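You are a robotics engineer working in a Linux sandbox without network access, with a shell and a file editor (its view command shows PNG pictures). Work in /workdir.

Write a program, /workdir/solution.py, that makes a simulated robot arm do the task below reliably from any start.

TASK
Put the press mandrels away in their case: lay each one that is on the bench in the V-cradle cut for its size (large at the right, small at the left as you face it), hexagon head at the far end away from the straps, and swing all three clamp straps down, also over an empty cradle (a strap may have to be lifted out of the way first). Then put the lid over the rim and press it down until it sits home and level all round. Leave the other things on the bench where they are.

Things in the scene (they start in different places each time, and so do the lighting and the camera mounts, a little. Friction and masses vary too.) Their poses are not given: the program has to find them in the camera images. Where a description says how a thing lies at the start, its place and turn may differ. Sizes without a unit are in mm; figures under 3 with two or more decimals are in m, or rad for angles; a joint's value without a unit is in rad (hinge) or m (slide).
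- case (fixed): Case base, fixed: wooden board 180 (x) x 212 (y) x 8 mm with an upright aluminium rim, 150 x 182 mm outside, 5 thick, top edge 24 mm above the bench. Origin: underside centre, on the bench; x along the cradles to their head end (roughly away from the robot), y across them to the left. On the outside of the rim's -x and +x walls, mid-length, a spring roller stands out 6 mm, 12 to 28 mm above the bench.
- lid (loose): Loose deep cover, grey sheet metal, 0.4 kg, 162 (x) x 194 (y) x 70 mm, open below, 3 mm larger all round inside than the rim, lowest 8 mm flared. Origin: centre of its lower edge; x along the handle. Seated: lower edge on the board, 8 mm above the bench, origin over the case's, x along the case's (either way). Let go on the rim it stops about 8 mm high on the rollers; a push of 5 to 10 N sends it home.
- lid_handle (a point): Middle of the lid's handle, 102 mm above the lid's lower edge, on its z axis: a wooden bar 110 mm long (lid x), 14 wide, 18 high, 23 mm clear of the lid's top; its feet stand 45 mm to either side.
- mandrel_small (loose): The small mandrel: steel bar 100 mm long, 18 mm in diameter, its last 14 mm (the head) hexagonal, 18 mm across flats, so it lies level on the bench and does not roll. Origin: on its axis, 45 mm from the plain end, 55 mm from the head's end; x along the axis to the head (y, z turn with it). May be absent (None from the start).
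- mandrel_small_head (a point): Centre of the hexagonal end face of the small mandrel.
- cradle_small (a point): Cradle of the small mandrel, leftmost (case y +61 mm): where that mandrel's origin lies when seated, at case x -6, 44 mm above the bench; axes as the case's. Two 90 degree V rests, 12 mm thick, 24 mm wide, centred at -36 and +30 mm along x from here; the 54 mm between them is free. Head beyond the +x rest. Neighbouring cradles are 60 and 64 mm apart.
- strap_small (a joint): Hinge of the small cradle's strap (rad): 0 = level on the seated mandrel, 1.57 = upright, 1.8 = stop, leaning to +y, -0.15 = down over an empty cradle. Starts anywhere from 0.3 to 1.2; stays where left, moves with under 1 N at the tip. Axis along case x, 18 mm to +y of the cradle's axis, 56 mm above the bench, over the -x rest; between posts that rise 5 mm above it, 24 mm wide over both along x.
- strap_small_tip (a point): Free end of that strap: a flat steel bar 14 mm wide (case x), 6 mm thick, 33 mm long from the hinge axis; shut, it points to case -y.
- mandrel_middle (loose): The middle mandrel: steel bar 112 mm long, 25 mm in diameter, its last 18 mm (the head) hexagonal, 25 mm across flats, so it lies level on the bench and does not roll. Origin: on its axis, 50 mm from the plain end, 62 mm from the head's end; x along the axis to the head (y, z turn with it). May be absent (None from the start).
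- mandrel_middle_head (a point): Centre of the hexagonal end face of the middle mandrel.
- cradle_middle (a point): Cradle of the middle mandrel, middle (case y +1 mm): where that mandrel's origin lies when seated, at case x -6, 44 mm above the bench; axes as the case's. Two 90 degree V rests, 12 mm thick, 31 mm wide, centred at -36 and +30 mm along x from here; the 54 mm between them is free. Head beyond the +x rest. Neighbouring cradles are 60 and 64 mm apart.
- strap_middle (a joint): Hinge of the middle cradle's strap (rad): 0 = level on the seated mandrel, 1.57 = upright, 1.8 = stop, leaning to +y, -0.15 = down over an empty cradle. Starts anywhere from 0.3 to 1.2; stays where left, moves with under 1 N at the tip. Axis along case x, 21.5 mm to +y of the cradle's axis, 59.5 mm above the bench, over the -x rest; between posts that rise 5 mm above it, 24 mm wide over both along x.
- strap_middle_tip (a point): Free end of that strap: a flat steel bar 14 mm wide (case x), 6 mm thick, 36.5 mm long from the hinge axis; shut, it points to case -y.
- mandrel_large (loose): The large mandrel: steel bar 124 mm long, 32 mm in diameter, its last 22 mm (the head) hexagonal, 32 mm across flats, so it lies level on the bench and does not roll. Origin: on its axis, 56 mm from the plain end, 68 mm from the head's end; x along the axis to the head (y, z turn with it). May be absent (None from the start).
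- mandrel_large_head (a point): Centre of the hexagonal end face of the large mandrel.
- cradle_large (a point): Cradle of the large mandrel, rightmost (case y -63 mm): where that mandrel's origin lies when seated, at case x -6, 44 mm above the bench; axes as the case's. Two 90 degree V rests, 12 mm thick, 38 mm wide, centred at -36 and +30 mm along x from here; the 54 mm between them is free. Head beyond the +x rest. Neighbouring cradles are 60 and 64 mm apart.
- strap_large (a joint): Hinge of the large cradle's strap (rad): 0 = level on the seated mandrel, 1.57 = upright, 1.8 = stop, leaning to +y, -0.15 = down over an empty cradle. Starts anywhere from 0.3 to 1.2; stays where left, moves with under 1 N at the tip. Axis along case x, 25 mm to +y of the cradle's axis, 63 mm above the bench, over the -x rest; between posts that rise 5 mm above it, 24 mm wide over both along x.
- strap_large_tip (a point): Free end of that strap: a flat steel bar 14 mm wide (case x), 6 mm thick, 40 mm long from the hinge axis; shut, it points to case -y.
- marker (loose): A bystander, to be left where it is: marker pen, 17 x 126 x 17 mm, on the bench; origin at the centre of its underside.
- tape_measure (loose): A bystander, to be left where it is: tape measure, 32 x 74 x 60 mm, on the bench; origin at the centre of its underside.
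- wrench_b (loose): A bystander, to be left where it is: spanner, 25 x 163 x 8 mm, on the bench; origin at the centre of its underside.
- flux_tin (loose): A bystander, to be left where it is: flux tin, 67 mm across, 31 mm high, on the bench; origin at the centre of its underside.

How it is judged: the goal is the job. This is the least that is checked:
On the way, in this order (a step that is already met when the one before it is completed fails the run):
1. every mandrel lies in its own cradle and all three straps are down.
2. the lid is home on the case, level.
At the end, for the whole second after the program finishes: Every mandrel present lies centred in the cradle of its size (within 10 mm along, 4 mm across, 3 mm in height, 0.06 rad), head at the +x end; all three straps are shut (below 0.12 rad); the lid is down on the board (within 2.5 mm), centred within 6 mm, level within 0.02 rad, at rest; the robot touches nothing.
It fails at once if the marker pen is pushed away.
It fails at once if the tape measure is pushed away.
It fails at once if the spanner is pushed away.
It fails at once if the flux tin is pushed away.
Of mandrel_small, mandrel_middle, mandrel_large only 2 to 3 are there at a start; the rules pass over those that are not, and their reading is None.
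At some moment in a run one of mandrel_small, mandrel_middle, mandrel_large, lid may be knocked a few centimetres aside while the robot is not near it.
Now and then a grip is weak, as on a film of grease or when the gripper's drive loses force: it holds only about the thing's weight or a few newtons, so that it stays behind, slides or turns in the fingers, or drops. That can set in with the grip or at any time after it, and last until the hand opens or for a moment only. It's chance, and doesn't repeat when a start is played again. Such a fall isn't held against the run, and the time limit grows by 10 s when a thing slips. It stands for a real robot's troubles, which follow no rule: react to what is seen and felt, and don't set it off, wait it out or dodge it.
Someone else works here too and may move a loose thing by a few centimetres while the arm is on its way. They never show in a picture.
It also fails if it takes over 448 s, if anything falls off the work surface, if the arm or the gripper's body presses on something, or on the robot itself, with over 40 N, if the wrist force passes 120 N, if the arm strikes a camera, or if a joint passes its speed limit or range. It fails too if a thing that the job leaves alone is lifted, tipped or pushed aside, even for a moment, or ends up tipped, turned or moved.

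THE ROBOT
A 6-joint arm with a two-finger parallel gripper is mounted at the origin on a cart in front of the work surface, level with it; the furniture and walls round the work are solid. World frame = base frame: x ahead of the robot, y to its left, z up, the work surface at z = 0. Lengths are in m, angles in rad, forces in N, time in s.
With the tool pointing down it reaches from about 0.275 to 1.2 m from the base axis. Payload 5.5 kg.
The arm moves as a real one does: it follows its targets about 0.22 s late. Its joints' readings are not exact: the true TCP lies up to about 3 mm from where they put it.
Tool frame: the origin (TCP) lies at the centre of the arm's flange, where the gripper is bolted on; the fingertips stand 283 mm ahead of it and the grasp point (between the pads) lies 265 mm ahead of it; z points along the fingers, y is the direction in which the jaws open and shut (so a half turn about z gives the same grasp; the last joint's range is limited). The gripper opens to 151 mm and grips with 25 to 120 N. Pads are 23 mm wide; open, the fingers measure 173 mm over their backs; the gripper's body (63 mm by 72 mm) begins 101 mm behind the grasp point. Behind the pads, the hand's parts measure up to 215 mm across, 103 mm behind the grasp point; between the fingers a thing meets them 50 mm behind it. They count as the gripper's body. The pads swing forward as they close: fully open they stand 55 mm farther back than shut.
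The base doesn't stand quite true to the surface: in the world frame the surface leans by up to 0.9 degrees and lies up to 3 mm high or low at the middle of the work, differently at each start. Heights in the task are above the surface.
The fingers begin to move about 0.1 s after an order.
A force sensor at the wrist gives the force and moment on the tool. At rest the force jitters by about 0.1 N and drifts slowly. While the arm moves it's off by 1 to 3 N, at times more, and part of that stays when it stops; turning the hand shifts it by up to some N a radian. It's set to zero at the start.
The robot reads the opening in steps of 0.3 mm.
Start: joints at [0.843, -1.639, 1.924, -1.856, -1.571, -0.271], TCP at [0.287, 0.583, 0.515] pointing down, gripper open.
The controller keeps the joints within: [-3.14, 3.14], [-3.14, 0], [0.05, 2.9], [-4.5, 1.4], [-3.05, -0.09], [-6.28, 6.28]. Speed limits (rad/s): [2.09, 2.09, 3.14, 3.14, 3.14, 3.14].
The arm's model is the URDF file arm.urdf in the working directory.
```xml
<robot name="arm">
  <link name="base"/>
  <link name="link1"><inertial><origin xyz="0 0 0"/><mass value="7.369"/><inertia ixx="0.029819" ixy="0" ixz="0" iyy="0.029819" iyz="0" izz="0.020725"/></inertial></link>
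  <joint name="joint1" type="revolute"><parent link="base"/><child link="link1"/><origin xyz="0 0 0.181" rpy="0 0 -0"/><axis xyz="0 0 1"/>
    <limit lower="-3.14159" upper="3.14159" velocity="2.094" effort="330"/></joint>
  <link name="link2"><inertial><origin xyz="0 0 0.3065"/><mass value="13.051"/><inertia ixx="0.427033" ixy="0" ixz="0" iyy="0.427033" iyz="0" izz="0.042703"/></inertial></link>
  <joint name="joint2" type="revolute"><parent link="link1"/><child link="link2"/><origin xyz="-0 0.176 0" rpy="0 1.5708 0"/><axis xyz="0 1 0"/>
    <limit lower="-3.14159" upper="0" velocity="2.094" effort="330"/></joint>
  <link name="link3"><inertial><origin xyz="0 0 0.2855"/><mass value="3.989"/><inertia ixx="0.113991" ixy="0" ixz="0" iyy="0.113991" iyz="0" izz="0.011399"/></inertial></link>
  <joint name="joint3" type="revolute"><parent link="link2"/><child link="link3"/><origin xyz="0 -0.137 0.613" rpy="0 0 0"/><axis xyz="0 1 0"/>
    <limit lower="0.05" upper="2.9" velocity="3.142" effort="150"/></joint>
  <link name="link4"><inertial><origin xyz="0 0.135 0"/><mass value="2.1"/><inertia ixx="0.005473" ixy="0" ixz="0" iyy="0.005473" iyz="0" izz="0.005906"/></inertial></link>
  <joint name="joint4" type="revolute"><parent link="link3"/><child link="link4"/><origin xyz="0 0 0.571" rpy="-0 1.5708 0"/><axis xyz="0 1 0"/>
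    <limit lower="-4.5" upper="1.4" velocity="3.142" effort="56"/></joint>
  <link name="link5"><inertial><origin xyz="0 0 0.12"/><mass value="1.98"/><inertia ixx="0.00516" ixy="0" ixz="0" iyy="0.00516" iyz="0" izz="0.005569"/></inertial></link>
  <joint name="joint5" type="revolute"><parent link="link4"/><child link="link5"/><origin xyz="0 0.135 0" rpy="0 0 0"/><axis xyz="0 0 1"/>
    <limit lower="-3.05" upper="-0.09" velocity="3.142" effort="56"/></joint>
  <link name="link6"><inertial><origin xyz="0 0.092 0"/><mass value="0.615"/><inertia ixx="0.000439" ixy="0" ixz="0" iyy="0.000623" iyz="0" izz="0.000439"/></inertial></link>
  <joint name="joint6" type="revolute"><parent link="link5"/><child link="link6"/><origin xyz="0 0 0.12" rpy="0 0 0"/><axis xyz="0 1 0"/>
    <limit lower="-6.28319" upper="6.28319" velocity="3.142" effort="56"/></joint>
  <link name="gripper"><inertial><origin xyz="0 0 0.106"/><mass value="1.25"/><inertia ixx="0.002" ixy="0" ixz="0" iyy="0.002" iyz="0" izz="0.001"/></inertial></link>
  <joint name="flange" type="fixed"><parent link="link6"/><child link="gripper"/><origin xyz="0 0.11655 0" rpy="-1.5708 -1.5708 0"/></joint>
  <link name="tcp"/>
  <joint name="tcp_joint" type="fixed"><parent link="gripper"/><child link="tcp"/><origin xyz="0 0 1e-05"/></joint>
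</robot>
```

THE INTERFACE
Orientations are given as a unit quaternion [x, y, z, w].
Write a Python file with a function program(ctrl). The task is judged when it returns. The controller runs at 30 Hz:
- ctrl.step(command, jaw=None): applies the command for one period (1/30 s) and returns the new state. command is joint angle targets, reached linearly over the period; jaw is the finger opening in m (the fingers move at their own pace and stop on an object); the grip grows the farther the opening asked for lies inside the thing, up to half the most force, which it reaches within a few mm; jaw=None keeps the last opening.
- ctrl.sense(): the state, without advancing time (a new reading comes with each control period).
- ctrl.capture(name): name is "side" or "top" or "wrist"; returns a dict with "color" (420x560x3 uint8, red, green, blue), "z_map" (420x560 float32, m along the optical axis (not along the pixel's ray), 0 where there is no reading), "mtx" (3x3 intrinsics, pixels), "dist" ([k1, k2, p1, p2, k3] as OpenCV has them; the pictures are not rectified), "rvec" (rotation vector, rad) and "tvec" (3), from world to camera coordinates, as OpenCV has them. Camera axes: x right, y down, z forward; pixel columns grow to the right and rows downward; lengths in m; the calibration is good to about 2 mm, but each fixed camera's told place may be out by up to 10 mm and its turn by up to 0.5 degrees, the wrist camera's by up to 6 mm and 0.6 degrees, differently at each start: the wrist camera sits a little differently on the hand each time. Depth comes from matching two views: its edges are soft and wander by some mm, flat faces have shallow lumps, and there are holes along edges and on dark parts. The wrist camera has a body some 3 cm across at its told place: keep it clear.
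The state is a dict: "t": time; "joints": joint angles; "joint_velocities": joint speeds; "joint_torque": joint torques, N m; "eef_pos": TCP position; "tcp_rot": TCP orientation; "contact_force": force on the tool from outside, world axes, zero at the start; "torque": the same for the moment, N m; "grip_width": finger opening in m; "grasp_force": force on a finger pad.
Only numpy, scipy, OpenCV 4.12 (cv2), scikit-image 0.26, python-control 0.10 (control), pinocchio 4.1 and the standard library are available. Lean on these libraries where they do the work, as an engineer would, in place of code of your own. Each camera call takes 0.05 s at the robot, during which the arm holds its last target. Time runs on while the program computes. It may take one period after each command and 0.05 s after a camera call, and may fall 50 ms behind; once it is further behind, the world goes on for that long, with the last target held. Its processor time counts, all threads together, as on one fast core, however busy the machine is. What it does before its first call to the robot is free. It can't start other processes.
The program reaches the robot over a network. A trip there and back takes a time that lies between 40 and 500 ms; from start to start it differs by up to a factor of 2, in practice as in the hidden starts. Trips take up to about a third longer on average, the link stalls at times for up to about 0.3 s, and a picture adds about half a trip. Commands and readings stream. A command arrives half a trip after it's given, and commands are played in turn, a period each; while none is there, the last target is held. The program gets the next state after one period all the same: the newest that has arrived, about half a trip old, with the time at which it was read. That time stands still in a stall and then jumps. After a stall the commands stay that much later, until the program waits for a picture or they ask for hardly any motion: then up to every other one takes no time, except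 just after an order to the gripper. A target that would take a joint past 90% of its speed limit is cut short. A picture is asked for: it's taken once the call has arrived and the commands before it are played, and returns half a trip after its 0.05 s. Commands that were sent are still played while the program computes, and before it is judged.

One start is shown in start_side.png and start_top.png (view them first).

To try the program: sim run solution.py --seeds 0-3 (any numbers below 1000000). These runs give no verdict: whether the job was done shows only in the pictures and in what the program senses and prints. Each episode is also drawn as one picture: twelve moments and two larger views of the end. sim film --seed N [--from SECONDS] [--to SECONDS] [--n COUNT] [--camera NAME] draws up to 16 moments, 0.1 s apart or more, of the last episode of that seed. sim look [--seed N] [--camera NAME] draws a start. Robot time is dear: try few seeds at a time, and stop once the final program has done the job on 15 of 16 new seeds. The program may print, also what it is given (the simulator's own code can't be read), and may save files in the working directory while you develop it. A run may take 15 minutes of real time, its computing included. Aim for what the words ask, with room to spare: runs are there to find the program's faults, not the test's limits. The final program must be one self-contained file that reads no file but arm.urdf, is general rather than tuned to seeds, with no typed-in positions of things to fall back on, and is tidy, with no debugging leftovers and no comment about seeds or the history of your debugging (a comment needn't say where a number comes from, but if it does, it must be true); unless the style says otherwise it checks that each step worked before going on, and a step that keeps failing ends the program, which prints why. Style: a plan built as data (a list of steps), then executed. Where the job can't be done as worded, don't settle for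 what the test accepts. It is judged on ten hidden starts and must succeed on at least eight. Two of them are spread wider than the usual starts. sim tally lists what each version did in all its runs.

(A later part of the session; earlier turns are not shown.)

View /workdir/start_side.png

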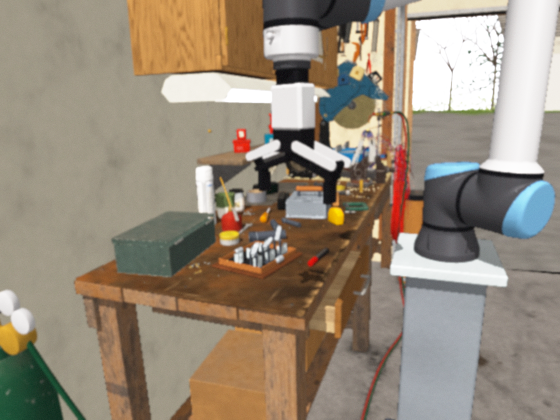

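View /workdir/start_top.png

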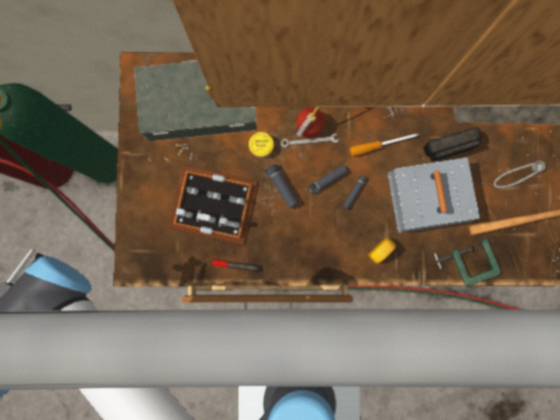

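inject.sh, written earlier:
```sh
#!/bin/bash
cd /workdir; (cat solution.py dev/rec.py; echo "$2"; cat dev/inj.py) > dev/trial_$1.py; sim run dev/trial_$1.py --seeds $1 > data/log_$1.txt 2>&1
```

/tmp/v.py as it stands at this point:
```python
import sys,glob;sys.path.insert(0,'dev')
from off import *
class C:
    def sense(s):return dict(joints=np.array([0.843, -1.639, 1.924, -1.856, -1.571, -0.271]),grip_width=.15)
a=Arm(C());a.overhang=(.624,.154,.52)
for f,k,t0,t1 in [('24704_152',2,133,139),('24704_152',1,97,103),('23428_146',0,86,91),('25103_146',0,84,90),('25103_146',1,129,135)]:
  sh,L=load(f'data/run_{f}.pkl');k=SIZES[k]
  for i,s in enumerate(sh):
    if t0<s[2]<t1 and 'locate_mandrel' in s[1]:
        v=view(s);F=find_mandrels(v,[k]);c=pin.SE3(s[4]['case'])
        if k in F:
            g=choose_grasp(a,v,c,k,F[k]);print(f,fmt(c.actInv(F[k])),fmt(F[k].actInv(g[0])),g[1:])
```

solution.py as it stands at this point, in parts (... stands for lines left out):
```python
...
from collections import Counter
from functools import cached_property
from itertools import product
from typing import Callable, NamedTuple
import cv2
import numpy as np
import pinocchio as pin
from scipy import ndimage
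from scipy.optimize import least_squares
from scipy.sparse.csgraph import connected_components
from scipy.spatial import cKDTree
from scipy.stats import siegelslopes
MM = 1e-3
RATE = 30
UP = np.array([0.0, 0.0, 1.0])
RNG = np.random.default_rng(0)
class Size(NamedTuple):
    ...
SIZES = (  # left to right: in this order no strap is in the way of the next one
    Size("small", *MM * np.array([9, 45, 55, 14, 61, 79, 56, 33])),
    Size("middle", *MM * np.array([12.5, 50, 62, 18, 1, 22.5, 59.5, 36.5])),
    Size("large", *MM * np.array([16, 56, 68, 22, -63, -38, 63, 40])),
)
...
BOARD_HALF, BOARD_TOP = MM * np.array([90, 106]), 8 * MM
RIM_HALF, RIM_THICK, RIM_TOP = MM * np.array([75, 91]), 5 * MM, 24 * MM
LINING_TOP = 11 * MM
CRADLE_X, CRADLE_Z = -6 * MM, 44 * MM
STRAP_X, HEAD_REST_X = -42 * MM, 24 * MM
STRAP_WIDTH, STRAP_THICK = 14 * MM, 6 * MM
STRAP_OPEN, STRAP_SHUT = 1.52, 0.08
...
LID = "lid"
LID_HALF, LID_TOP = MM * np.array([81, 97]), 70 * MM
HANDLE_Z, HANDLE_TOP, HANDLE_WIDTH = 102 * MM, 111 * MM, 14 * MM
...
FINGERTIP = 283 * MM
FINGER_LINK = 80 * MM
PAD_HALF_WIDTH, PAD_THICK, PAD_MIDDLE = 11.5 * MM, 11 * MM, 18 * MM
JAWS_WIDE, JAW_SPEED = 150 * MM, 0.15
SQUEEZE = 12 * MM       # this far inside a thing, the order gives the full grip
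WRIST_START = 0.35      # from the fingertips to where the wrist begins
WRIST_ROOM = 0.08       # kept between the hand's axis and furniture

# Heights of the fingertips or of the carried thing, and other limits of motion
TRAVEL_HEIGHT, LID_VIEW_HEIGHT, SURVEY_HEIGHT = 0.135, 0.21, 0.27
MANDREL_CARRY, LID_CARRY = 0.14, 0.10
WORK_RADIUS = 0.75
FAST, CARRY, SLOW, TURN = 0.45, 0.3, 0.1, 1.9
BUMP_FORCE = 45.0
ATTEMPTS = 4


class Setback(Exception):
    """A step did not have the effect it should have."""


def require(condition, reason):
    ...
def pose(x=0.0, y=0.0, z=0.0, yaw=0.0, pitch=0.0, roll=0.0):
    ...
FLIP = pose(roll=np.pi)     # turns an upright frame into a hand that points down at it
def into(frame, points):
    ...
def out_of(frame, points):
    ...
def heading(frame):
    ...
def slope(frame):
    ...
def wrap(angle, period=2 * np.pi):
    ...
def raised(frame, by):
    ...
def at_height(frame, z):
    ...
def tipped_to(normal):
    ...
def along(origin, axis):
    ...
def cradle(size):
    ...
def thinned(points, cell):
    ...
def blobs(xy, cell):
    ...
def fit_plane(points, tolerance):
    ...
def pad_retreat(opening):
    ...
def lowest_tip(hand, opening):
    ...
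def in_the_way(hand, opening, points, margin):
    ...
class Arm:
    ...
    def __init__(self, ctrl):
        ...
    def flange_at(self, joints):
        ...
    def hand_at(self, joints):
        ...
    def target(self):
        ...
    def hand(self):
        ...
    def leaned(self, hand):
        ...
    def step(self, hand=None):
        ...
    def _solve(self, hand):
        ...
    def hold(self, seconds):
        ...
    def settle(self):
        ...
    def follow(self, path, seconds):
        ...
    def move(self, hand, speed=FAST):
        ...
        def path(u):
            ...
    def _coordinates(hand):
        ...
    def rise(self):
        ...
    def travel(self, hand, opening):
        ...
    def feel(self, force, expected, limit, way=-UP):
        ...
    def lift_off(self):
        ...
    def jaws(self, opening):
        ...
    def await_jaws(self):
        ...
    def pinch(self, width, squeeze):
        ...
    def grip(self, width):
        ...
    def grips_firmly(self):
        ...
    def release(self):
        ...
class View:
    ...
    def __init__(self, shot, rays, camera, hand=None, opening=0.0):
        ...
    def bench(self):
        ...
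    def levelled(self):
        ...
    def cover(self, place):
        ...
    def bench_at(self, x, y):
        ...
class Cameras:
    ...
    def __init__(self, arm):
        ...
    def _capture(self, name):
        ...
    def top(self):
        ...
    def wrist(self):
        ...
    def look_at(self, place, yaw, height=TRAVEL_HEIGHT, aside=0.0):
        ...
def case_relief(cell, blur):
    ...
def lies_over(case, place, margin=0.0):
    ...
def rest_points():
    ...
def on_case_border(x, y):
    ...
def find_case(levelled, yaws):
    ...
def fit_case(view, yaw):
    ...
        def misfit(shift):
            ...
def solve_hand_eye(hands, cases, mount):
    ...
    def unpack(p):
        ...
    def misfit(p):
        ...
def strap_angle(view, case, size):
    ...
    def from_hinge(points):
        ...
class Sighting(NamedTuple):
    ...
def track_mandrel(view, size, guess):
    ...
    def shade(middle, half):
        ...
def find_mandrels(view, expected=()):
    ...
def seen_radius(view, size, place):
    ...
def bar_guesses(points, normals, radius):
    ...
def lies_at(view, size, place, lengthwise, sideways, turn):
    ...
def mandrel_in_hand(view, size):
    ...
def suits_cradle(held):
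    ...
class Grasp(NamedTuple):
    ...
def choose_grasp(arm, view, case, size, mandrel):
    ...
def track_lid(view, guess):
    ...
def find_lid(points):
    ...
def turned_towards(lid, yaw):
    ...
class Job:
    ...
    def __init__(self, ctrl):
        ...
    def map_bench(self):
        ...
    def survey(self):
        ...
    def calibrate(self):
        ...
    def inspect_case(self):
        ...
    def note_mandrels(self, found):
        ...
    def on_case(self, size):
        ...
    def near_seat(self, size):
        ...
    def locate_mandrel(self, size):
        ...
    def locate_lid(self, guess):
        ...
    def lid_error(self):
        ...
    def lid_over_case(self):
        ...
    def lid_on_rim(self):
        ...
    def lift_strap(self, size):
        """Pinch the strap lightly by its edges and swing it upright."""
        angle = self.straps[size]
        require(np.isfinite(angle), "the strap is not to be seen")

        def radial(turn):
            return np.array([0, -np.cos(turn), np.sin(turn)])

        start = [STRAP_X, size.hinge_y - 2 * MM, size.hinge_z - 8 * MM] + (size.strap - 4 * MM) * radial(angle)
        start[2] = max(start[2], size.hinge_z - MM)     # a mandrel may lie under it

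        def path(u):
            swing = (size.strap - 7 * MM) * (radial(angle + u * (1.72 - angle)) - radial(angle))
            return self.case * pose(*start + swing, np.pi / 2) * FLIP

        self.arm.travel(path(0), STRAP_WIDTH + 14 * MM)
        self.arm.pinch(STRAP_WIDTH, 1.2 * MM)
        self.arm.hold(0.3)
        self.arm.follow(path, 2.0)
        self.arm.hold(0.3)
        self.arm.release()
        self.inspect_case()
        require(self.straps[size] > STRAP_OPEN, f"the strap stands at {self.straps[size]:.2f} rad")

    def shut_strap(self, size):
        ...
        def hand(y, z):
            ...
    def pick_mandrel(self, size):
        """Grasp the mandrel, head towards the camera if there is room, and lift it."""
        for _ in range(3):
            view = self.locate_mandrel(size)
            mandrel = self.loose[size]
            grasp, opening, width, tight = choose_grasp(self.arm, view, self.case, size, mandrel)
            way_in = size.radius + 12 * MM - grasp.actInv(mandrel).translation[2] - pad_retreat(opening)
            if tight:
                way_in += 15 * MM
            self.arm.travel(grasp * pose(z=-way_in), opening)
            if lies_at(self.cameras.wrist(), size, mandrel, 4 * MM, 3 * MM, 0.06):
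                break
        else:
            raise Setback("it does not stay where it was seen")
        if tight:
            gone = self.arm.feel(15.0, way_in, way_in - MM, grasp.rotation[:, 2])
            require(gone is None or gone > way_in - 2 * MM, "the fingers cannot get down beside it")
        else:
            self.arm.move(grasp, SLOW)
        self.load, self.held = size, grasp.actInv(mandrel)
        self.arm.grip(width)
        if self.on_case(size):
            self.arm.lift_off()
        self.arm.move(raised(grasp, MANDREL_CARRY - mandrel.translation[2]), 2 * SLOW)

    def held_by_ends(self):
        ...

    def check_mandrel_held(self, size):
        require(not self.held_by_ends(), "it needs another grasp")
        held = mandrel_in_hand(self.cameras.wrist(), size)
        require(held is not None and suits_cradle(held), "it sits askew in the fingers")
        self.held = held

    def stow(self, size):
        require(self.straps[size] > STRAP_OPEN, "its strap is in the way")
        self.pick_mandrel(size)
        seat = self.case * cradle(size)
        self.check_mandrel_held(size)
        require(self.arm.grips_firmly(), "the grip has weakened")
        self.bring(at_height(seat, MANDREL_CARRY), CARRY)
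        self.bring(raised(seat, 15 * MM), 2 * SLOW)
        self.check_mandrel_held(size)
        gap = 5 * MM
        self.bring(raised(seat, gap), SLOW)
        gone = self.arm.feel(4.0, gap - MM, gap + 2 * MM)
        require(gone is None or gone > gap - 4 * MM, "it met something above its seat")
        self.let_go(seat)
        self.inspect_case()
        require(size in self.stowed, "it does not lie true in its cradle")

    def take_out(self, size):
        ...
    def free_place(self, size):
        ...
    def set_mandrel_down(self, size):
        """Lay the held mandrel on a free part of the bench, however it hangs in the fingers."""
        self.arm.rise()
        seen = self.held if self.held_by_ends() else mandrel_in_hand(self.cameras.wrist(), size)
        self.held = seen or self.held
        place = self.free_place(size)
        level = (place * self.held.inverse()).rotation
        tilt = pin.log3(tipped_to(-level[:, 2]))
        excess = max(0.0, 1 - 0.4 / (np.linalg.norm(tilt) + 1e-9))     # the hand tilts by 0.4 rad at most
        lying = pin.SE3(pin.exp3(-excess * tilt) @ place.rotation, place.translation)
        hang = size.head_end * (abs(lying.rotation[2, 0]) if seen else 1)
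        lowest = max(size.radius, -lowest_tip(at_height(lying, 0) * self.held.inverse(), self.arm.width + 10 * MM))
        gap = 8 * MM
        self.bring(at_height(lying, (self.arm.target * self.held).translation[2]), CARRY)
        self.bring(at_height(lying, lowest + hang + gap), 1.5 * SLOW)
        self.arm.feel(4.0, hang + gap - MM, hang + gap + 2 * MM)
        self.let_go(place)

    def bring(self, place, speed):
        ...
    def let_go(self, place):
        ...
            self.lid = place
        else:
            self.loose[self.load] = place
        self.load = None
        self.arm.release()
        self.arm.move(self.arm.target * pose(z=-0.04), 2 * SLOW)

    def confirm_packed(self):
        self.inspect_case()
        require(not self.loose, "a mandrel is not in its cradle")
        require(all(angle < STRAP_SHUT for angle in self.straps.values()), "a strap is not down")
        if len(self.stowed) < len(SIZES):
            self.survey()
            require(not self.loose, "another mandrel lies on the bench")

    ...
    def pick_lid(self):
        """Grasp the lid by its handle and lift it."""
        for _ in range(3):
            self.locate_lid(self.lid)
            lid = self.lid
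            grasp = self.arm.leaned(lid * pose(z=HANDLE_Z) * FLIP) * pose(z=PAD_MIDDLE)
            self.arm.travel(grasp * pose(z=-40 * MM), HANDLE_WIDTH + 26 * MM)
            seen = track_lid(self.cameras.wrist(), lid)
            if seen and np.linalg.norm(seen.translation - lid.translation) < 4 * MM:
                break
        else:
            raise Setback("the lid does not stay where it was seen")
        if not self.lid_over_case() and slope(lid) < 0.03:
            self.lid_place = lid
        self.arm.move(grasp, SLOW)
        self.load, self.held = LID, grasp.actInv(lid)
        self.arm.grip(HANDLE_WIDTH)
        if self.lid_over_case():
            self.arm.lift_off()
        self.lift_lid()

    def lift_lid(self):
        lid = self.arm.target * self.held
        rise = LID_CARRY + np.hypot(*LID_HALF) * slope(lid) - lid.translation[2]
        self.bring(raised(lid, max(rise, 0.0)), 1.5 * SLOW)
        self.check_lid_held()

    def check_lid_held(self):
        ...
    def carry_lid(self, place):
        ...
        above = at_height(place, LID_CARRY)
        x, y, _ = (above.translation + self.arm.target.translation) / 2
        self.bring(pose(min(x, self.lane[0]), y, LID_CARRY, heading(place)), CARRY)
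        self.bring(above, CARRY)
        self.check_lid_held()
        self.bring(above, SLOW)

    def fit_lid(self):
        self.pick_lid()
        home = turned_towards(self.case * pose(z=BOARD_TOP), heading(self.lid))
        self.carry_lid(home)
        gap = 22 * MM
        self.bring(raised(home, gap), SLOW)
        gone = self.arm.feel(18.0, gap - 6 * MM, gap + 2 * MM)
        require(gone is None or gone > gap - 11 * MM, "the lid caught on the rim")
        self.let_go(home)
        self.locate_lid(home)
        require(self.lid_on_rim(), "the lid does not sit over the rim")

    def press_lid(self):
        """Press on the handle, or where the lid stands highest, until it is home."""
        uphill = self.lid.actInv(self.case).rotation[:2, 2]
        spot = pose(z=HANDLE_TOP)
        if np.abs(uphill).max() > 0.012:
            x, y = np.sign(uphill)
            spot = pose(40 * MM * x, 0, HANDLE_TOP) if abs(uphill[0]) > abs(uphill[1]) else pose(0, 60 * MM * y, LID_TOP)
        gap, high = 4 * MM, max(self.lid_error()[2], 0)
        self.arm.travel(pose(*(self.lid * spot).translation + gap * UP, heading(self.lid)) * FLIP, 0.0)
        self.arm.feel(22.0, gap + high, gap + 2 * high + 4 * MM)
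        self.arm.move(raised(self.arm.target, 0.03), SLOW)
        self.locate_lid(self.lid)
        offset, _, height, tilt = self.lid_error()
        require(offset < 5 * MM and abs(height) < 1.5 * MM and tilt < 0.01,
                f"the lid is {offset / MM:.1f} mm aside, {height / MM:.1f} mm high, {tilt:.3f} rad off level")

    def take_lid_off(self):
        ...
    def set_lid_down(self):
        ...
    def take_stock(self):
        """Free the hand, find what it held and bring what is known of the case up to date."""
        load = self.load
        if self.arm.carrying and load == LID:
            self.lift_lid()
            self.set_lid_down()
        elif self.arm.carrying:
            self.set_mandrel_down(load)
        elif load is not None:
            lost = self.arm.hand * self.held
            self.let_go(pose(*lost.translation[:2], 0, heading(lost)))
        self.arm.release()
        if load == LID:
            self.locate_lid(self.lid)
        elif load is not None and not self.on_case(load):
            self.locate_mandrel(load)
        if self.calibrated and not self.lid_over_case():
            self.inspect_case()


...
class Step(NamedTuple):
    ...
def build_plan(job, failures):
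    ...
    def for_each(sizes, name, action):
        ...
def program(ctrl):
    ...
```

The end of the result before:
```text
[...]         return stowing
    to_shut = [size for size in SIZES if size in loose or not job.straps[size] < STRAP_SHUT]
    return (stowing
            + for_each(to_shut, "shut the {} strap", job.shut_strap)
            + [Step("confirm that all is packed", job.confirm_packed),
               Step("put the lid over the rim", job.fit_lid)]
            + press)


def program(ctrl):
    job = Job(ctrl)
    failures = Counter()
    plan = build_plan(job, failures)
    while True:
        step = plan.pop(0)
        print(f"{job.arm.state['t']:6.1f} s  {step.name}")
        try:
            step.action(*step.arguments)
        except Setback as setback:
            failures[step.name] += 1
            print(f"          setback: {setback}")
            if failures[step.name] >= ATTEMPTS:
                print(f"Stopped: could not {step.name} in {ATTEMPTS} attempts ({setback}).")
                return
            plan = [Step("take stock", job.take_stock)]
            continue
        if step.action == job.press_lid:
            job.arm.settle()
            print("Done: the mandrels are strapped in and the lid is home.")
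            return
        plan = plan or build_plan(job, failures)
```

```bash
cd /workdir; python3 - <<'E'
s=open('solution.py').read()
def rep(a,b):
    global s
    assert s.count(a)==1,a
    s=s.replace(a,b)
rep("ATTEMPTS = 4","ATTEMPTS = 5")
rep('''        start = [STRAP_X, size.hinge_y - 2 * MM, size.hinge_z - 8 * MM] + (size.strap - 4 * MM) * radial(angle)
        start[2] = max(start[2], size.hinge_z - MM)     # a mandrel may lie under it
''','''        near_tip = [STRAP_X, size.hinge_y, size.hinge_z] + (size.strap - 4 * MM) * radial(angle)
        start = near_tip - MM * np.array([0, 2, 8])
        room_below = MM if self.on_case(size) else 9 * MM
        start[2] = max(start[2], size.hinge_z - room_below)
''')
rep('''        if self.lid_over_case():
            self.arm.lift_off()
        self.lift_lid()
''','''        self.lift_lid()
''')
rep('''        lid = self.arm.target * self.held
        rise =''','''        lid = self.arm.target * self.held
        if lies_over(self.case, lid, LID_HALF[0]) and lid.translation[2] < LID_CARRY - 20 * MM:
            self.arm.lift_off()
        rise =''')
rep('''            spot = pose(40 * MM * x, 0, HANDLE_TOP) if abs(uphill[0]) > abs(uphill[1]) else pose(0, 60 * MM * y, LID_TOP)
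''','''            along_handle = abs(uphill[0]) > abs(uphill[1])
            spot = pose(40 * MM * x, 0, HANDLE_TOP) if along_handle else pose(0, 60 * MM * y, LID_TOP)
''')
rep('''        lowest = max(size.radius, -lowest_tip(at_height(lying, 0) * self.held.inverse(), self.arm.width + 10 * MM))
''','''        fingers = -lowest_tip(at_height(lying, 0) * self.held.inverse(), self.arm.width + 10 * MM)
        lowest = max(size.radius, fingers)
''')
rep('''        """Grasp the mandrel, head towards the camera if there is room, and lift it."""''','''        """Grasp the mandrel, head towards the camera if there is room, and lift it.

        A last look from just above makes sure that it has not been moved meanwhile.
        """''')
rep('''    def stow(self, size):
''','''    def stow(self, size):
        """Lay the mandrel in its cradle, allowing for how the camera sees it held."""
''')
rep('''    def confirm_packed(self):
''','''    def confirm_packed(self):
        """Before the lid hides them: all mandrels seated, all straps down, none left on the bench."""
''')
rep('''    def fit_lid(self):
''','''    def fit_lid(self):
        """Lower the lid over the rim and push it past the rollers."""
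''')
open('solution.py','w').write(s)
E
awk 'length>110{print FILENAME":"FNR": "length}' solution.py; python3 -c "import solution"
time (dev/inject.sh 7 "DROPS=[('middle',-.02),('large',-.09),('small',.03)];ENDS=[]" &
dev/inject.sh 6 "DROPS=[];ENDS=[]" & dev/inject.sh 8 "DROPS=[];ENDS=[]" & wait); cat data/log_7.txt data/log_6.txt data/log_8.txt
```

```text
solution.py:780: 114
seed 7: ran (251.14 s, 13.86 s of it while the program computed)
  peaks (forces smoothed over 0.04 s; joint_speed as a share of its limit): {'wrist_N': 30.42, 'joint_speed': 0.63}; upsets: ['mandrel_middle knocked at 31.2 s']
  printed:
       0.0 s  map the bench
                 . map_bench ((0.5048, 0.3628, -0.4347), (0.6148, 0.1371, 0.4841))
       0.0 s  find the things
                 . survey ({small:[445.6 51.5 11.2 | 1.167 -0.028 0.000], large:[598.0 -71.4 18.6 | 1.582 -0.023 -0.000], middle:[474.0 -118.8 13.4 | 0.071 -0.012 -0.000]}, [517.9 -282.1 0.1 | 1.204 0.001 0.001])
      15.0 s  calibrate the wrist camera
                 . solve_hand_eye ([0.0 1.4 0.5 | 0.002 0.005 0.001], [502.1 320.7 6.7 | -0.139 -0.007 0.015], 0.0002)
                 . feel (0.0000, 0.0096)
      38.0 s  inspect the case
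                 . inspect_case ({small:0.3500, middle:0.3400, large:0.7700}, ())
      40.7 s  lift the small strap
                 . inspect_case ({small:1.7700, middle:0.3500, large:0.7700}, ())
      49.0 s  lift the middle strap
                 . inspect_case ({small:1.7900, middle:1.8000, large:0.7600}, ())
      57.0 s  lift the large strap
                 . inspect_case ({small:1.7700, middle:1.8200, large:1.7500}, ())
      64.9 s  stow the small mandrel
                 . choose_grasp ([447.6 54.3 9.0 | 1.181 -0.007 0.000], [4.0 -0.0 -7.0 | 0.000 0.000 3.142], 0.0380, False)
                 . mandrel_in_hand [-3.8 0.0 -2.7 | 0.000 -0.000 3.142]
                 . mandrel_in_hand [-3.3 0.0 -2.6 | 0.000 0.002 3.142]
                 . feel (0.0040, 0.0051)
                 . inspect_case ({small:1.7700, middle:1.8100, large:1.7500}, (small))
      86.0 s  stow the middle mandrel
                 . choose_grasp ([429.9 -142.8 12.9 | 0.105 -0.005 -0.000], [4.0 -1.3 -6.6 | 0.000 -0.000 2.942], 0.0450, False)
                 . mandrel_in_hand [-4.7 0.0 -5.6 | 0.000 0.006 3.142]
       >>> DROP ('middle', -0.02) [-0.001 -0.019  0.134] 99.2
              setback: it slipped out of the fingers
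     100.3 s  take stock
                 . inspect_case ({small:1.7700, middle:1.8000, large:1.6400}, (small))
     103.7 s  stow the middle mandrel
                 . choose_grasp ([500.7 312.5 47.5 | 0.214 0.041 0.000], [-4.0 -0.0 -8.0 | 0.000 -0.000 3.142], 0.0370, False)
                 . feel (0.0000, None)
                 . mandrel_in_hand [4.1 0.0 -6.9 | 0.000 0.002 3.142]
                 . mandrel_in_hand [4.1 0.0 -6.9 | 0.000 0.002 3.142]
                 . feel (0.0040, 0.0050)
                 . inspect_case ({small:1.7600, middle:1.7300, large:1.2300}, (middle, small))
     128.6 s  lift the large strap
                 . inspect_case ({small:1.7700, middle:1.7500, large:1.7000}, (middle, small))
     136.7 s  stow the large mandrel
                 . choose_grasp ([598.1 -71.1 16.1 | 1.556 -0.010 -0.000], [4.0 -1.6 -11.5 | 0.001 -0.002 3.006], 0.0520, False)
                 . mandrel_in_hand [-2.8 0.0 -10.6 | 0.000 -0.001 3.142]
       >>> DROP ('large', -0.09) [ 0.01  -0.089  0.129] 149.1917
              setback: it slipped out of the fingers
     150.3 s  take stock
                 . inspect_case ({small:1.7700, middle:1.8000, large:1.7000}, (middle, small))
     153.6 s  stow the large mandrel
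                 . choose_grasp ([496.0 258.0 44.0 | -0.138 -0.006 0.000], [-4.0 0.0 -13.6 | 0.000 0.000 3.142], 0.0520, False)
                 . feel (0.0000, None)
                 . mandrel_in_hand [4.6 0.0 -12.6 | 0.000 0.000 3.142]
                 . mandrel_in_hand [4.6 0.0 -12.6 | 0.000 0.000 3.142]
                 . feel (0.0040, 0.0049)
                 . inspect_case ({small:1.7700, middle:1.7800, large:1.6900}, (middle, large, small))
     180.6 s  shut the small strap
                 . feel (0.0030, 0.0030)
                 . inspect_case ({small:0.0200, middle:1.8000, large:1.7100}, (middle, large, small))
     189.3 s  shut the middle strap
                 . feel (0.0030, 0.0030)
                 . inspect_case ({small:0.0200, middle:0.0100, large:1.7100}, (middle, large, small))
     198.1 s  shut the large strap
                 . feel (0.0030, 0.0030)
                 . inspect_case ({small:0.0200, middle:0.0100, large:0.0100}, (middle, large, small))
     207.0 s  confirm that all is packed
                 . inspect_case ({small:0.0100, middle:0.0100, large:0.0000}, (middle, large, small))
     208.7 s  put the lid over the rim
                 . locate_lid ([519.5 -281.8 1.0 | 1.197 0.000 0.000], (0.6027, 1.3357, -0.0070, 0.0004))
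                 . check_lid_held [0.5 0.0 84.7 | -0.002 -0.001 3.141]
                 . check_lid_held [0.7 0.3 84.7 | -0.005 -0.001 3.141]
                 . feel (0.0160, 0.0217)
                 . locate_lid ([502.4 321.2 8.7 | -0.142 -0.005 0.002], (0.0006, 0.0032, 0.0007, 0.0057))
     240.6 s  press the lid home
                 . feel (0.0047, 0.0047)
                 . locate_lid ([503.0 321.1 8.2 | -0.138 -0.000 0.002], (0.0010, 0.0009, 0.0002, 0.0020))
    Done: the mandrels are strapped in and the lid is home.
    data/run_27161_152.pkl
seed 7 drawn, picture: /workdir/pics/film_15_7.png
1 run
seed 6: ran (214.05 s, 15.01 s of it while the program computed)
  peaks (forces smoothed over 0.04 s; joint_speed as a share of its limit): {'wrist_N': 29.91, 'joint_speed': 0.73}; upsets: ['mandrel_small knocked at 20.4 s']
  printed:
       0.0 s  map the bench
                 . map_bench ((0.5197, 0.3595, -0.4208), (0.6297, 0.1472, 0.5217))
       0.0 s  find the things
                 . survey ({middle:[456.3 155.9 20.2 | 0.069 0.004 0.000], small:[526.1 -83.0 15.5 | -2.015 0.008 0.000]}, [537.5 -257.3 0.1 | -1.466 0.000 -0.000])
      15.7 s  calibrate the wrist camera
                 . solve_hand_eye ([-0.6 -1.4 0.3 | -0.003 0.002 -0.004], [497.3 340.3 8.2 | -0.218 0.009 0.002], 0.0001)
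                 . feel (0.0000, 0.0123)
      43.1 s  inspect the case
                 . inspect_case ({small:0.7800, middle:1.1000, large:0.8800}, ())
      45.9 s  lift the small strap
                 . inspect_case ({small:1.7700, middle:1.0900, large:0.8700}, ())
      54.1 s  lift the middle strap
                 . inspect_case ({small:1.7600, middle:1.7800, large:0.8700}, ())
      62.3 s  stow the small mandrel
                 . choose_grasp ([538.3 -21.7 8.4 | -1.959 -0.021 0.000], [4.0 0.0 -6.4 | 0.000 -0.000 3.142], 0.0380, False)
              setback: it slipped out of the fingers
      73.2 s  take stock
                 . inspect_case ({small:1.7600, middle:1.7800, large:0.8800}, ())
      79.9 s  stow the middle mandrel
                 . choose_grasp ([456.2 155.6 12.4 | 0.068 -0.010 -0.000], [4.0 -0.0 -11.1 | 0.000 0.000 3.142], 0.0450, False)
                 . mandrel_in_hand [-3.2 0.0 -10.5 | 0.000 -0.003 3.142]
                 . mandrel_in_hand [-3.2 0.0 -10.6 | 0.000 -0.001 3.142]
                 . feel (0.0040, 0.0046)
                 . inspect_case ({small:1.7600, middle:1.7700, large:0.8800}, (middle))
     100.5 s  stow the small mandrel
                 . choose_grasp ([538.5 -21.1 8.8 | -1.954 -0.010 0.000], [4.0 -0.0 -6.9 | 0.000 0.000 3.142], 0.0380, False)
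                 . mandrel_in_hand [-2.9 0.0 -6.4 | 0.000 -0.000 3.142]
                 . mandrel_in_hand [-3.4 0.0 -6.4 | 0.000 -0.005 3.142]
                 . feel (0.0040, 0.0047)
                 . inspect_case ({small:1.7700, middle:1.7700, large:0.8800}, (middle, small))
     126.0 s  shut the small strap
                 . feel (0.0030, 0.0031)
                 . inspect_case ({small:0.0200, middle:1.7400, large:0.8800}, (middle, small))
     134.7 s  shut the middle strap
                 . feel (0.0030, 0.0031)
                 . inspect_case ({small:0.0100, middle:0.0100, large:0.8800}, (middle, small))
     143.6 s  shut the large strap
                 . feel (0.0050, 0.0062)
                 . inspect_case ({small:0.0100, middle:0.0200, large:-0.1500}, (middle, small))
     153.8 s  confirm that all is packed
                 . inspect_case ({small:0.0200, middle:0.0200, large:-0.1400}, (middle, small))
                 . survey ({}, [535.6 -256.8 0.1 | -1.470 -0.000 -0.001])
     171.4 s  put the lid over the rim
                 . locate_lid ([536.0 -258.9 0.8 | -1.463 -0.002 0.001], (0.6004, 1.2448, -0.0072, 0.0026))
                 . check_lid_held [0.7 0.2 84.5 | -0.003 -0.002 3.141]
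                 . check_lid_held [0.9 0.3 84.5 | -0.006 -0.002 3.141]
                 . feel (0.0160, 0.0215)
                 . locate_lid ([497.6 340.8 8.8 | -0.219 -0.005 0.001], (0.0006, 0.0013, 0.0008, 0.0054))
     203.5 s  press the lid home
                 . feel (0.0048, 0.0049)
                 . locate_lid ([497.5 341.0 8.3 | -0.217 -0.000 0.001], (0.0008, 0.0010, 0.0003, 0.0011))
    Done: the mandrels are strapped in and the lid is home.
    data/run_27085_112.pkl
seed 6 drawn, picture: /workdir/pics/film_13_6.png
1 run
seed 8: ran (198.42 s, 15.97 s of it while the program computed)
  peaks (forces smoothed over 0.04 s; joint_speed as a share of its limit): {'wrist_N': 26.87, 'joint_speed': 0.68}; upsets: ['lid knocked at 16.1 s', 'mandrel_small was moved 16 mm at 59.8 s']
  printed:
       0.0 s  map the bench
                 . map_bench ((0.5177, 0.3601, -0.4227), (0.6277, 0.1467, 0.5164))
       0.0 s  find the things
                 . survey ({small:[497.4 59.1 11.9 | -2.413 -0.003 0.000], large:[589.3 -123.2 19.3 | -1.382 -0.007 0.000], middle:[474.4 -175.4 15.8 | 2.569 -0.002 -0.000]}, [551.0 -357.0 -0.1 | -0.119 0.000 0.001])
      14.8 s  calibrate the wrist camera
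                 . solve_hand_eye ([0.5 1.4 0.0 | -0.009 0.001 0.005], [586.9 308.6 2.5 | 0.142 0.003 0.000], 0.0001)
                 . feel (0.0000, 0.0109)
      38.6 s  inspect the case
                 . inspect_case ({small:0.5400, middle:0.3100, large:0.4600}, ())
      41.4 s  lift the small strap
                 . inspect_case ({small:1.7500, middle:0.3100, large:0.4600}, ())
      49.4 s  lift the middle strap
                 . inspect_case ({small:1.7400, middle:1.8100, large:0.4700}, ())
      57.4 s  lift the large strap
                 . inspect_case ({small:1.7600, middle:1.8400, large:1.7300}, ())
      65.2 s  stow the small mandrel
                 . choose_grasp ([504.2 72.7 8.6 | -2.441 -0.012 0.000], [4.0 -0.0 -6.8 | 0.000 0.000 3.142], 0.0380, False)
                 . mandrel_in_hand [-2.8 0.0 -2.5 | 0.000 -0.017 3.142]
                 . mandrel_in_hand [-2.9 0.0 -2.6 | 0.000 -0.019 3.142]
                 . feel (0.0040, 0.0054)
                 . inspect_case ({small:1.7500, middle:1.8300, large:1.7200}, (small))
      87.6 s  stow the middle mandrel
                 . choose_grasp ([474.4 -166.7 12.5 | 2.759 -0.006 0.000], [8.0 0.0 -10.9 | 0.000 0.000 3.142], 0.0450, False)
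                 . mandrel_in_hand [-6.7 0.0 -9.9 | 0.000 0.003 3.142]
                 . mandrel_in_hand [-6.7 0.0 -10.0 | 0.000 0.000 3.142]
                 . feel (0.0040, 0.0054)
                 . inspect_case ({small:1.7700, middle:1.8400, large:1.7200}, (small, middle))
     109.1 s  stow the large mandrel
                 . choose_grasp ([589.5 -122.2 16.0 | -1.379 -0.010 0.000], [4.2 1.0 -12.6 | -0.001 -0.016 -3.060], 0.0520, False)
                 . mandrel_in_hand [-3.1 0.0 -11.6 | 0.000 -0.017 3.142]
                 . mandrel_in_hand [-2.8 0.0 -11.5 | 0.000 -0.015 3.142]
                 . feel (0.0040, 0.0053)
                 . inspect_case ({small:1.7600, middle:1.8200, large:1.7300}, (small, large, middle))
     131.5 s  shut the small strap
                 . feel (0.0030, 0.0031)
                 . inspect_case ({small:0.0100, middle:1.8400, large:1.7200}, (small, large, middle))
     140.0 s  shut the middle strap
                 . feel (0.0030, 0.0031)
                 . inspect_case ({small:0.0000, middle:-0.0100, large:1.7300}, (small, large, middle))
     148.2 s  shut the large strap
                 . feel (0.0030, 0.0031)
                 . inspect_case ({small:0.0000, middle:-0.0100, large:-0.0100}, (small, large, middle))
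     156.9 s  confirm that all is packed
                 . inspect_case ({small:0.0000, middle:-0.0100, large:-0.0100}, (small, large, middle))
     158.7 s  put the lid over the rim
                 . locate_lid ([558.1 -297.9 0.9 | -0.073 -0.001 -0.002], (0.6073, 0.2149, -0.0071, 0.0019))
                 . check_lid_held [-2.3 0.1 85.1 | -0.001 -0.025 3.140]
                 . check_lid_held [-1.9 0.2 85.1 | -0.001 -0.025 3.140]
                 . feel (0.0160, 0.0221)
                 . locate_lid ([587.7 309.2 8.7 | 0.142 -0.007 0.002], (0.0009, 0.0001, 0.0007, 0.0074))
     188.5 s  press the lid home
                 . feel (0.0047, 0.0048)
                 . locate_lid ([587.9 309.4 8.2 | 0.143 -0.001 0.001], (0.0012, 0.0005, 0.0002, 0.0010))
    Done: the mandrels are strapped in and the lid is home.
    data/run_27057_39.pkl
seed 8 drawn, picture: /workdir/pics/film_14_8.png
1 run

real	12m51.940s
user	0m0.300s
sys	0m0.039s
```

```bash
cd /workdir; cat > /tmp/v.py <<'E'
import pickle,numpy as np
np.set_printoptions(suppress=True,linewidth=150)
for f in ['27085_112','27161_152','27057_39','25103_146']:
    L=pickle.load(open(f'data/run_{f}.pkl','rb'))[1]
    i=np.flatnonzero((abs(L[:,7]-.006)<1e-4)&(L[:,15]>1))[0];print(f)
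    for r in L[i-4:i+60:3]:print('  %.2f z %.1f F %5.1f %5.1f %5.1f w %.1f g %.1f'%(r[0],r[10]*1000,*r[11:14],r[14]*1000,r[15]))
E
python3 /tmp/v.py; sed -n 776,783p solution.py
```

```text
27085_112
  71.93 z 288.5 F  -0.9  -2.6   0.0 w 32.9 g 0.0
  72.03 z 288.3 F  -1.1  -2.2  -0.2 w 18.4 g 0.5
  72.14 z 289.0 F  -3.3  -1.3  13.1 w 12.6 g 61.5
  72.23 z 289.0 F  -0.9  -2.7   7.9 w 12.6 g 61.4
  72.33 z 288.6 F  -1.3  -2.1  -0.4 w 16.6 g 14.5
  72.41 z 288.5 F  -0.5  -2.5   1.7 w 16.6 g 14.7
  72.53 z 288.4 F  -0.3  -2.6   1.4 w 16.8 g 12.8
  72.64 z 288.4 F  -0.5  -2.6   1.6 w 16.8 g 12.7
  72.72 z 288.4 F  -0.2  -2.4   1.5 w 16.8 g 12.7
  72.82 z 288.5 F  -0.6  -2.5  -1.1 w 16.8 g 12.5
  72.93 z 289.6 F  -1.1  -2.2  -1.6 w 16.8 g 12.1
  73.03 z 293.4 F  -0.9  -2.9  -2.0 w 16.8 g 11.1
  73.12 z 299.5 F  -1.9  -1.3   5.5 w 14.2 g 6.5
  73.22 z 307.9 F  -0.9  -2.3  -1.1 w 6.0 g 0.0
  73.32 z 320.1 F  -2.0  -2.4  -0.7 w 6.0 g 0.0
  73.43 z 335.9 F  -1.7  -2.2  -0.8 w 6.0 g 0.0
  73.53 z 353.6 F  -0.8  -2.3   0.4 w 6.0 g 0.0
  73.62 z 371.4 F  -0.5  -2.1   0.2 w 6.0 g 0.0
  73.73 z 388.3 F  -0.9  -2.4   1.1 w 6.6 g 0.0
  73.83 z 397.4 F  -1.4  -2.1   1.1 w 21.6 g 0.0
  73.93 z 401.4 F  -1.2  -2.6   0.5 w 27.9 g 0.0
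  74.01 z 402.8 F  -1.0  -2.5   0.2 w 27.9 g 0.0
27161_152
  72.59 z 287.3 F  -0.1  -0.2  -0.1 w 37.3 g 0.0
  72.69 z 287.1 F  -0.2  -0.1  -0.0 w 22.4 g 0.0
  72.78 z 287.8 F  -1.8   0.2  11.1 w 12.6 g 61.2
  72.89 z 287.8 F  -2.4   0.1  13.6 w 12.6 g 61.5
  72.99 z 287.8 F  -2.3  -0.1  14.0 w 12.6 g 61.5
  73.07 z 287.8 F  -2.5   0.2  13.9 w 12.6 g 61.5
  73.17 z 287.8 F  -2.6  -0.0  13.9 w 12.6 g 61.5
  73.29 z 287.6 F  -0.4  -0.1  -1.0 w 16.6 g 16.0
  73.38 z 287.2 F   0.4   0.0   1.5 w 16.6 g 14.7
  73.48 z 287.2 F   0.1  -0.2   0.1 w 16.8 g 13.4
  73.59 z 288.0 F   0.0  -0.2  -1.4 w 16.8 g 13.0
  73.69 z 291.2 F   0.0   0.6  -2.6 w 12.6 g 50.9
  73.79 z 298.0 F   0.2   0.6  -2.5 w 11.3 g 67.0
  73.87 z 305.9 F   0.1   0.1  -2.7 w 11.3 g 67.0
  73.99 z 323.7 F   0.2   0.7  -2.2 w 11.3 g 67.0
  74.05 z 333.6 F   0.7   0.5  -1.9 w 11.3 g 67.0
  74.19 z 359.5 F   0.4  -0.2  -2.1 w 11.3 g 67.0
  74.29 z 377.2 F   0.4  -0.0  -2.1 w 11.3 g 67.0
  74.38 z 390.1 F  -0.4  -0.7  -1.1 w 11.3 g 67.0
  74.47 z 402.3 F  -0.1   0.2  -1.2 w 11.3 g 67.0
  74.58 z 410.9 F  -0.5  -0.0  -0.8 w 11.3 g 67.0
  75.39 z 417.9 F   0.0   0.0  -1.8 w 11.3 g 67.0
27057_39
  73.33 z 286.0 F   2.4   2.3  -0.1 w 37.3 g 0.0
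  73.43 z 285.8 F   2.7   2.2  -0.2 w 22.4 g 0.0
  73.53 z 286.5 F   0.8   2.2  11.2 w 12.6 g 61.1
  73.63 z 286.5 F   0.3   2.2  13.5 w 12.6 g 61.4
  73.73 z 286.5 F  -0.0   2.1  13.9 w 12.6 g 61.5
  73.82 z 286.4 F   0.1   2.2  14.0 w 12.6 g 61.5
  73.93 z 286.4 F  -0.1   2.0  13.9 w 12.6 g 61.5
  74.03 z 286.5 F   0.6   2.1  12.8 w 12.6 g 61.4
  74.13 z 286.6 F   3.6   2.5   1.8 w 12.6 g 61.3
  74.20 z 287.0 F   2.5   2.7  -2.3 w 12.4 g 61.5
  74.33 z 291.7 F   2.9   2.4  -2.3 w 12.4 g 61.5
  74.43 z 299.4 F   2.7   2.1  -2.5 w 12.4 g 61.5
  74.52 z 309.0 F   2.6   2.0  -2.5 w 12.4 g 61.5
  74.63 z 326.7 F   2.6   2.1  -1.8 w 12.4 g 61.5
  74.73 z 344.5 F   2.0   1.7  -1.6 w 12.4 g 61.5
  74.82 z 360.0 F   2.1   2.0  -1.3 w 12.4 g 61.5
  74.93 z 380.3 F   3.1   1.5  -0.8 w 12.4 g 61.5
  75.03 z 394.7 F   1.7   2.1  -0.8 w 16.8 g 13.8
  75.12 z 403.7 F   2.2   2.9  -0.9 w 11.3 g 66.9
  75.22 z 410.8 F   2.6   2.0  -1.1 w 11.3 g 66.9
  75.32 z 414.3 F   2.5   2.1  -1.5 w 11.3 g 66.9
  75.90 z 416.9 F   2.7   2.4  -1.6 w 11.3 g 66.9
25103_146
  75.35 z 289.7 F   1.3   1.8   0.1 w 34.2 g 0.0
  75.43 z 289.6 F   1.2   1.7   0.0 w 21.0 g 0.0
  75.53 z 290.3 F   0.6   3.3  10.1 w 12.6 g 61.2
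  75.62 z 290.3 F   0.8   3.3  10.8 w 12.6 g 61.3
  75.75 z 290.3 F   1.0   3.0  10.9 w 12.6 g 61.3
  75.84 z 290.3 F   0.6   3.0  11.1 w 12.6 g 61.3
  75.92 z 290.3 F   0.8   3.3  11.0 w 12.6 g 61.3
  76.06 z 290.3 F   0.6   3.0  11.2 w 12.6 g 61.3
  76.15 z 290.3 F   0.6   2.9  11.2 w 12.6 g 61.3
  76.24 z 290.3 F   1.8   2.6   8.6 w 12.6 g 61.1
  76.35 z 290.6 F   0.9   2.1  -2.1 w 12.4 g 61.5
  76.45 z 293.0 F   0.9   1.6  -2.3 w 12.4 g 61.5
  76.55 z 299.2 F   1.2   2.2  -2.3 w 12.4 g 61.5
  76.65 z 309.5 F   1.4   1.7  -2.7 w 12.4 g 61.5
  76.74 z 322.4 F   0.8   2.2  -2.7 w 12.4 g 61.5
  76.85 z 340.8 F   0.1   2.2  -2.3 w 12.4 g 61.5
  76.94 z 357.6 F   1.0   2.4  -1.5 w 12.4 g 61.5
  77.04 z 375.7 F   1.6   2.5  -1.1 w 12.4 g 61.5
  77.11 z 386.7 F   1.9   2.1  -0.8 w 12.4 g 61.5
  77.26 z 406.0 F   0.7   1.8  -0.9 w 12.4 g 61.5
  77.36 z 413.7 F   1.6   1.9  -1.3 w 12.4 g 61.5
  78.21 z 420.8 F   1.1   1.6  -1.9 w 12.4 g 61.5
    for roll, (gap, margin, cost), depth in product(rolls, rooms, (12, 7, 3)):
        cost += 10 * abs(roll) + 16 / depth
        for offset in range(-40, 33, 4):
            off_middle = abs(offset - 4) / 4 + 6 * (not -5 < offset < 9)
            options.append((cost + off_middle, pose(offset * MM, roll=roll), 2 * size.radius, gap, margin, depth))
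        by_ends = pose((size.head_end - size.plain_end) / 2, roll=roll) * pose(yaw=np.pi / 2)
        options.append((cost + 15, by_ends, size.plain_end + size.head_end, gap, margin, depth))
```

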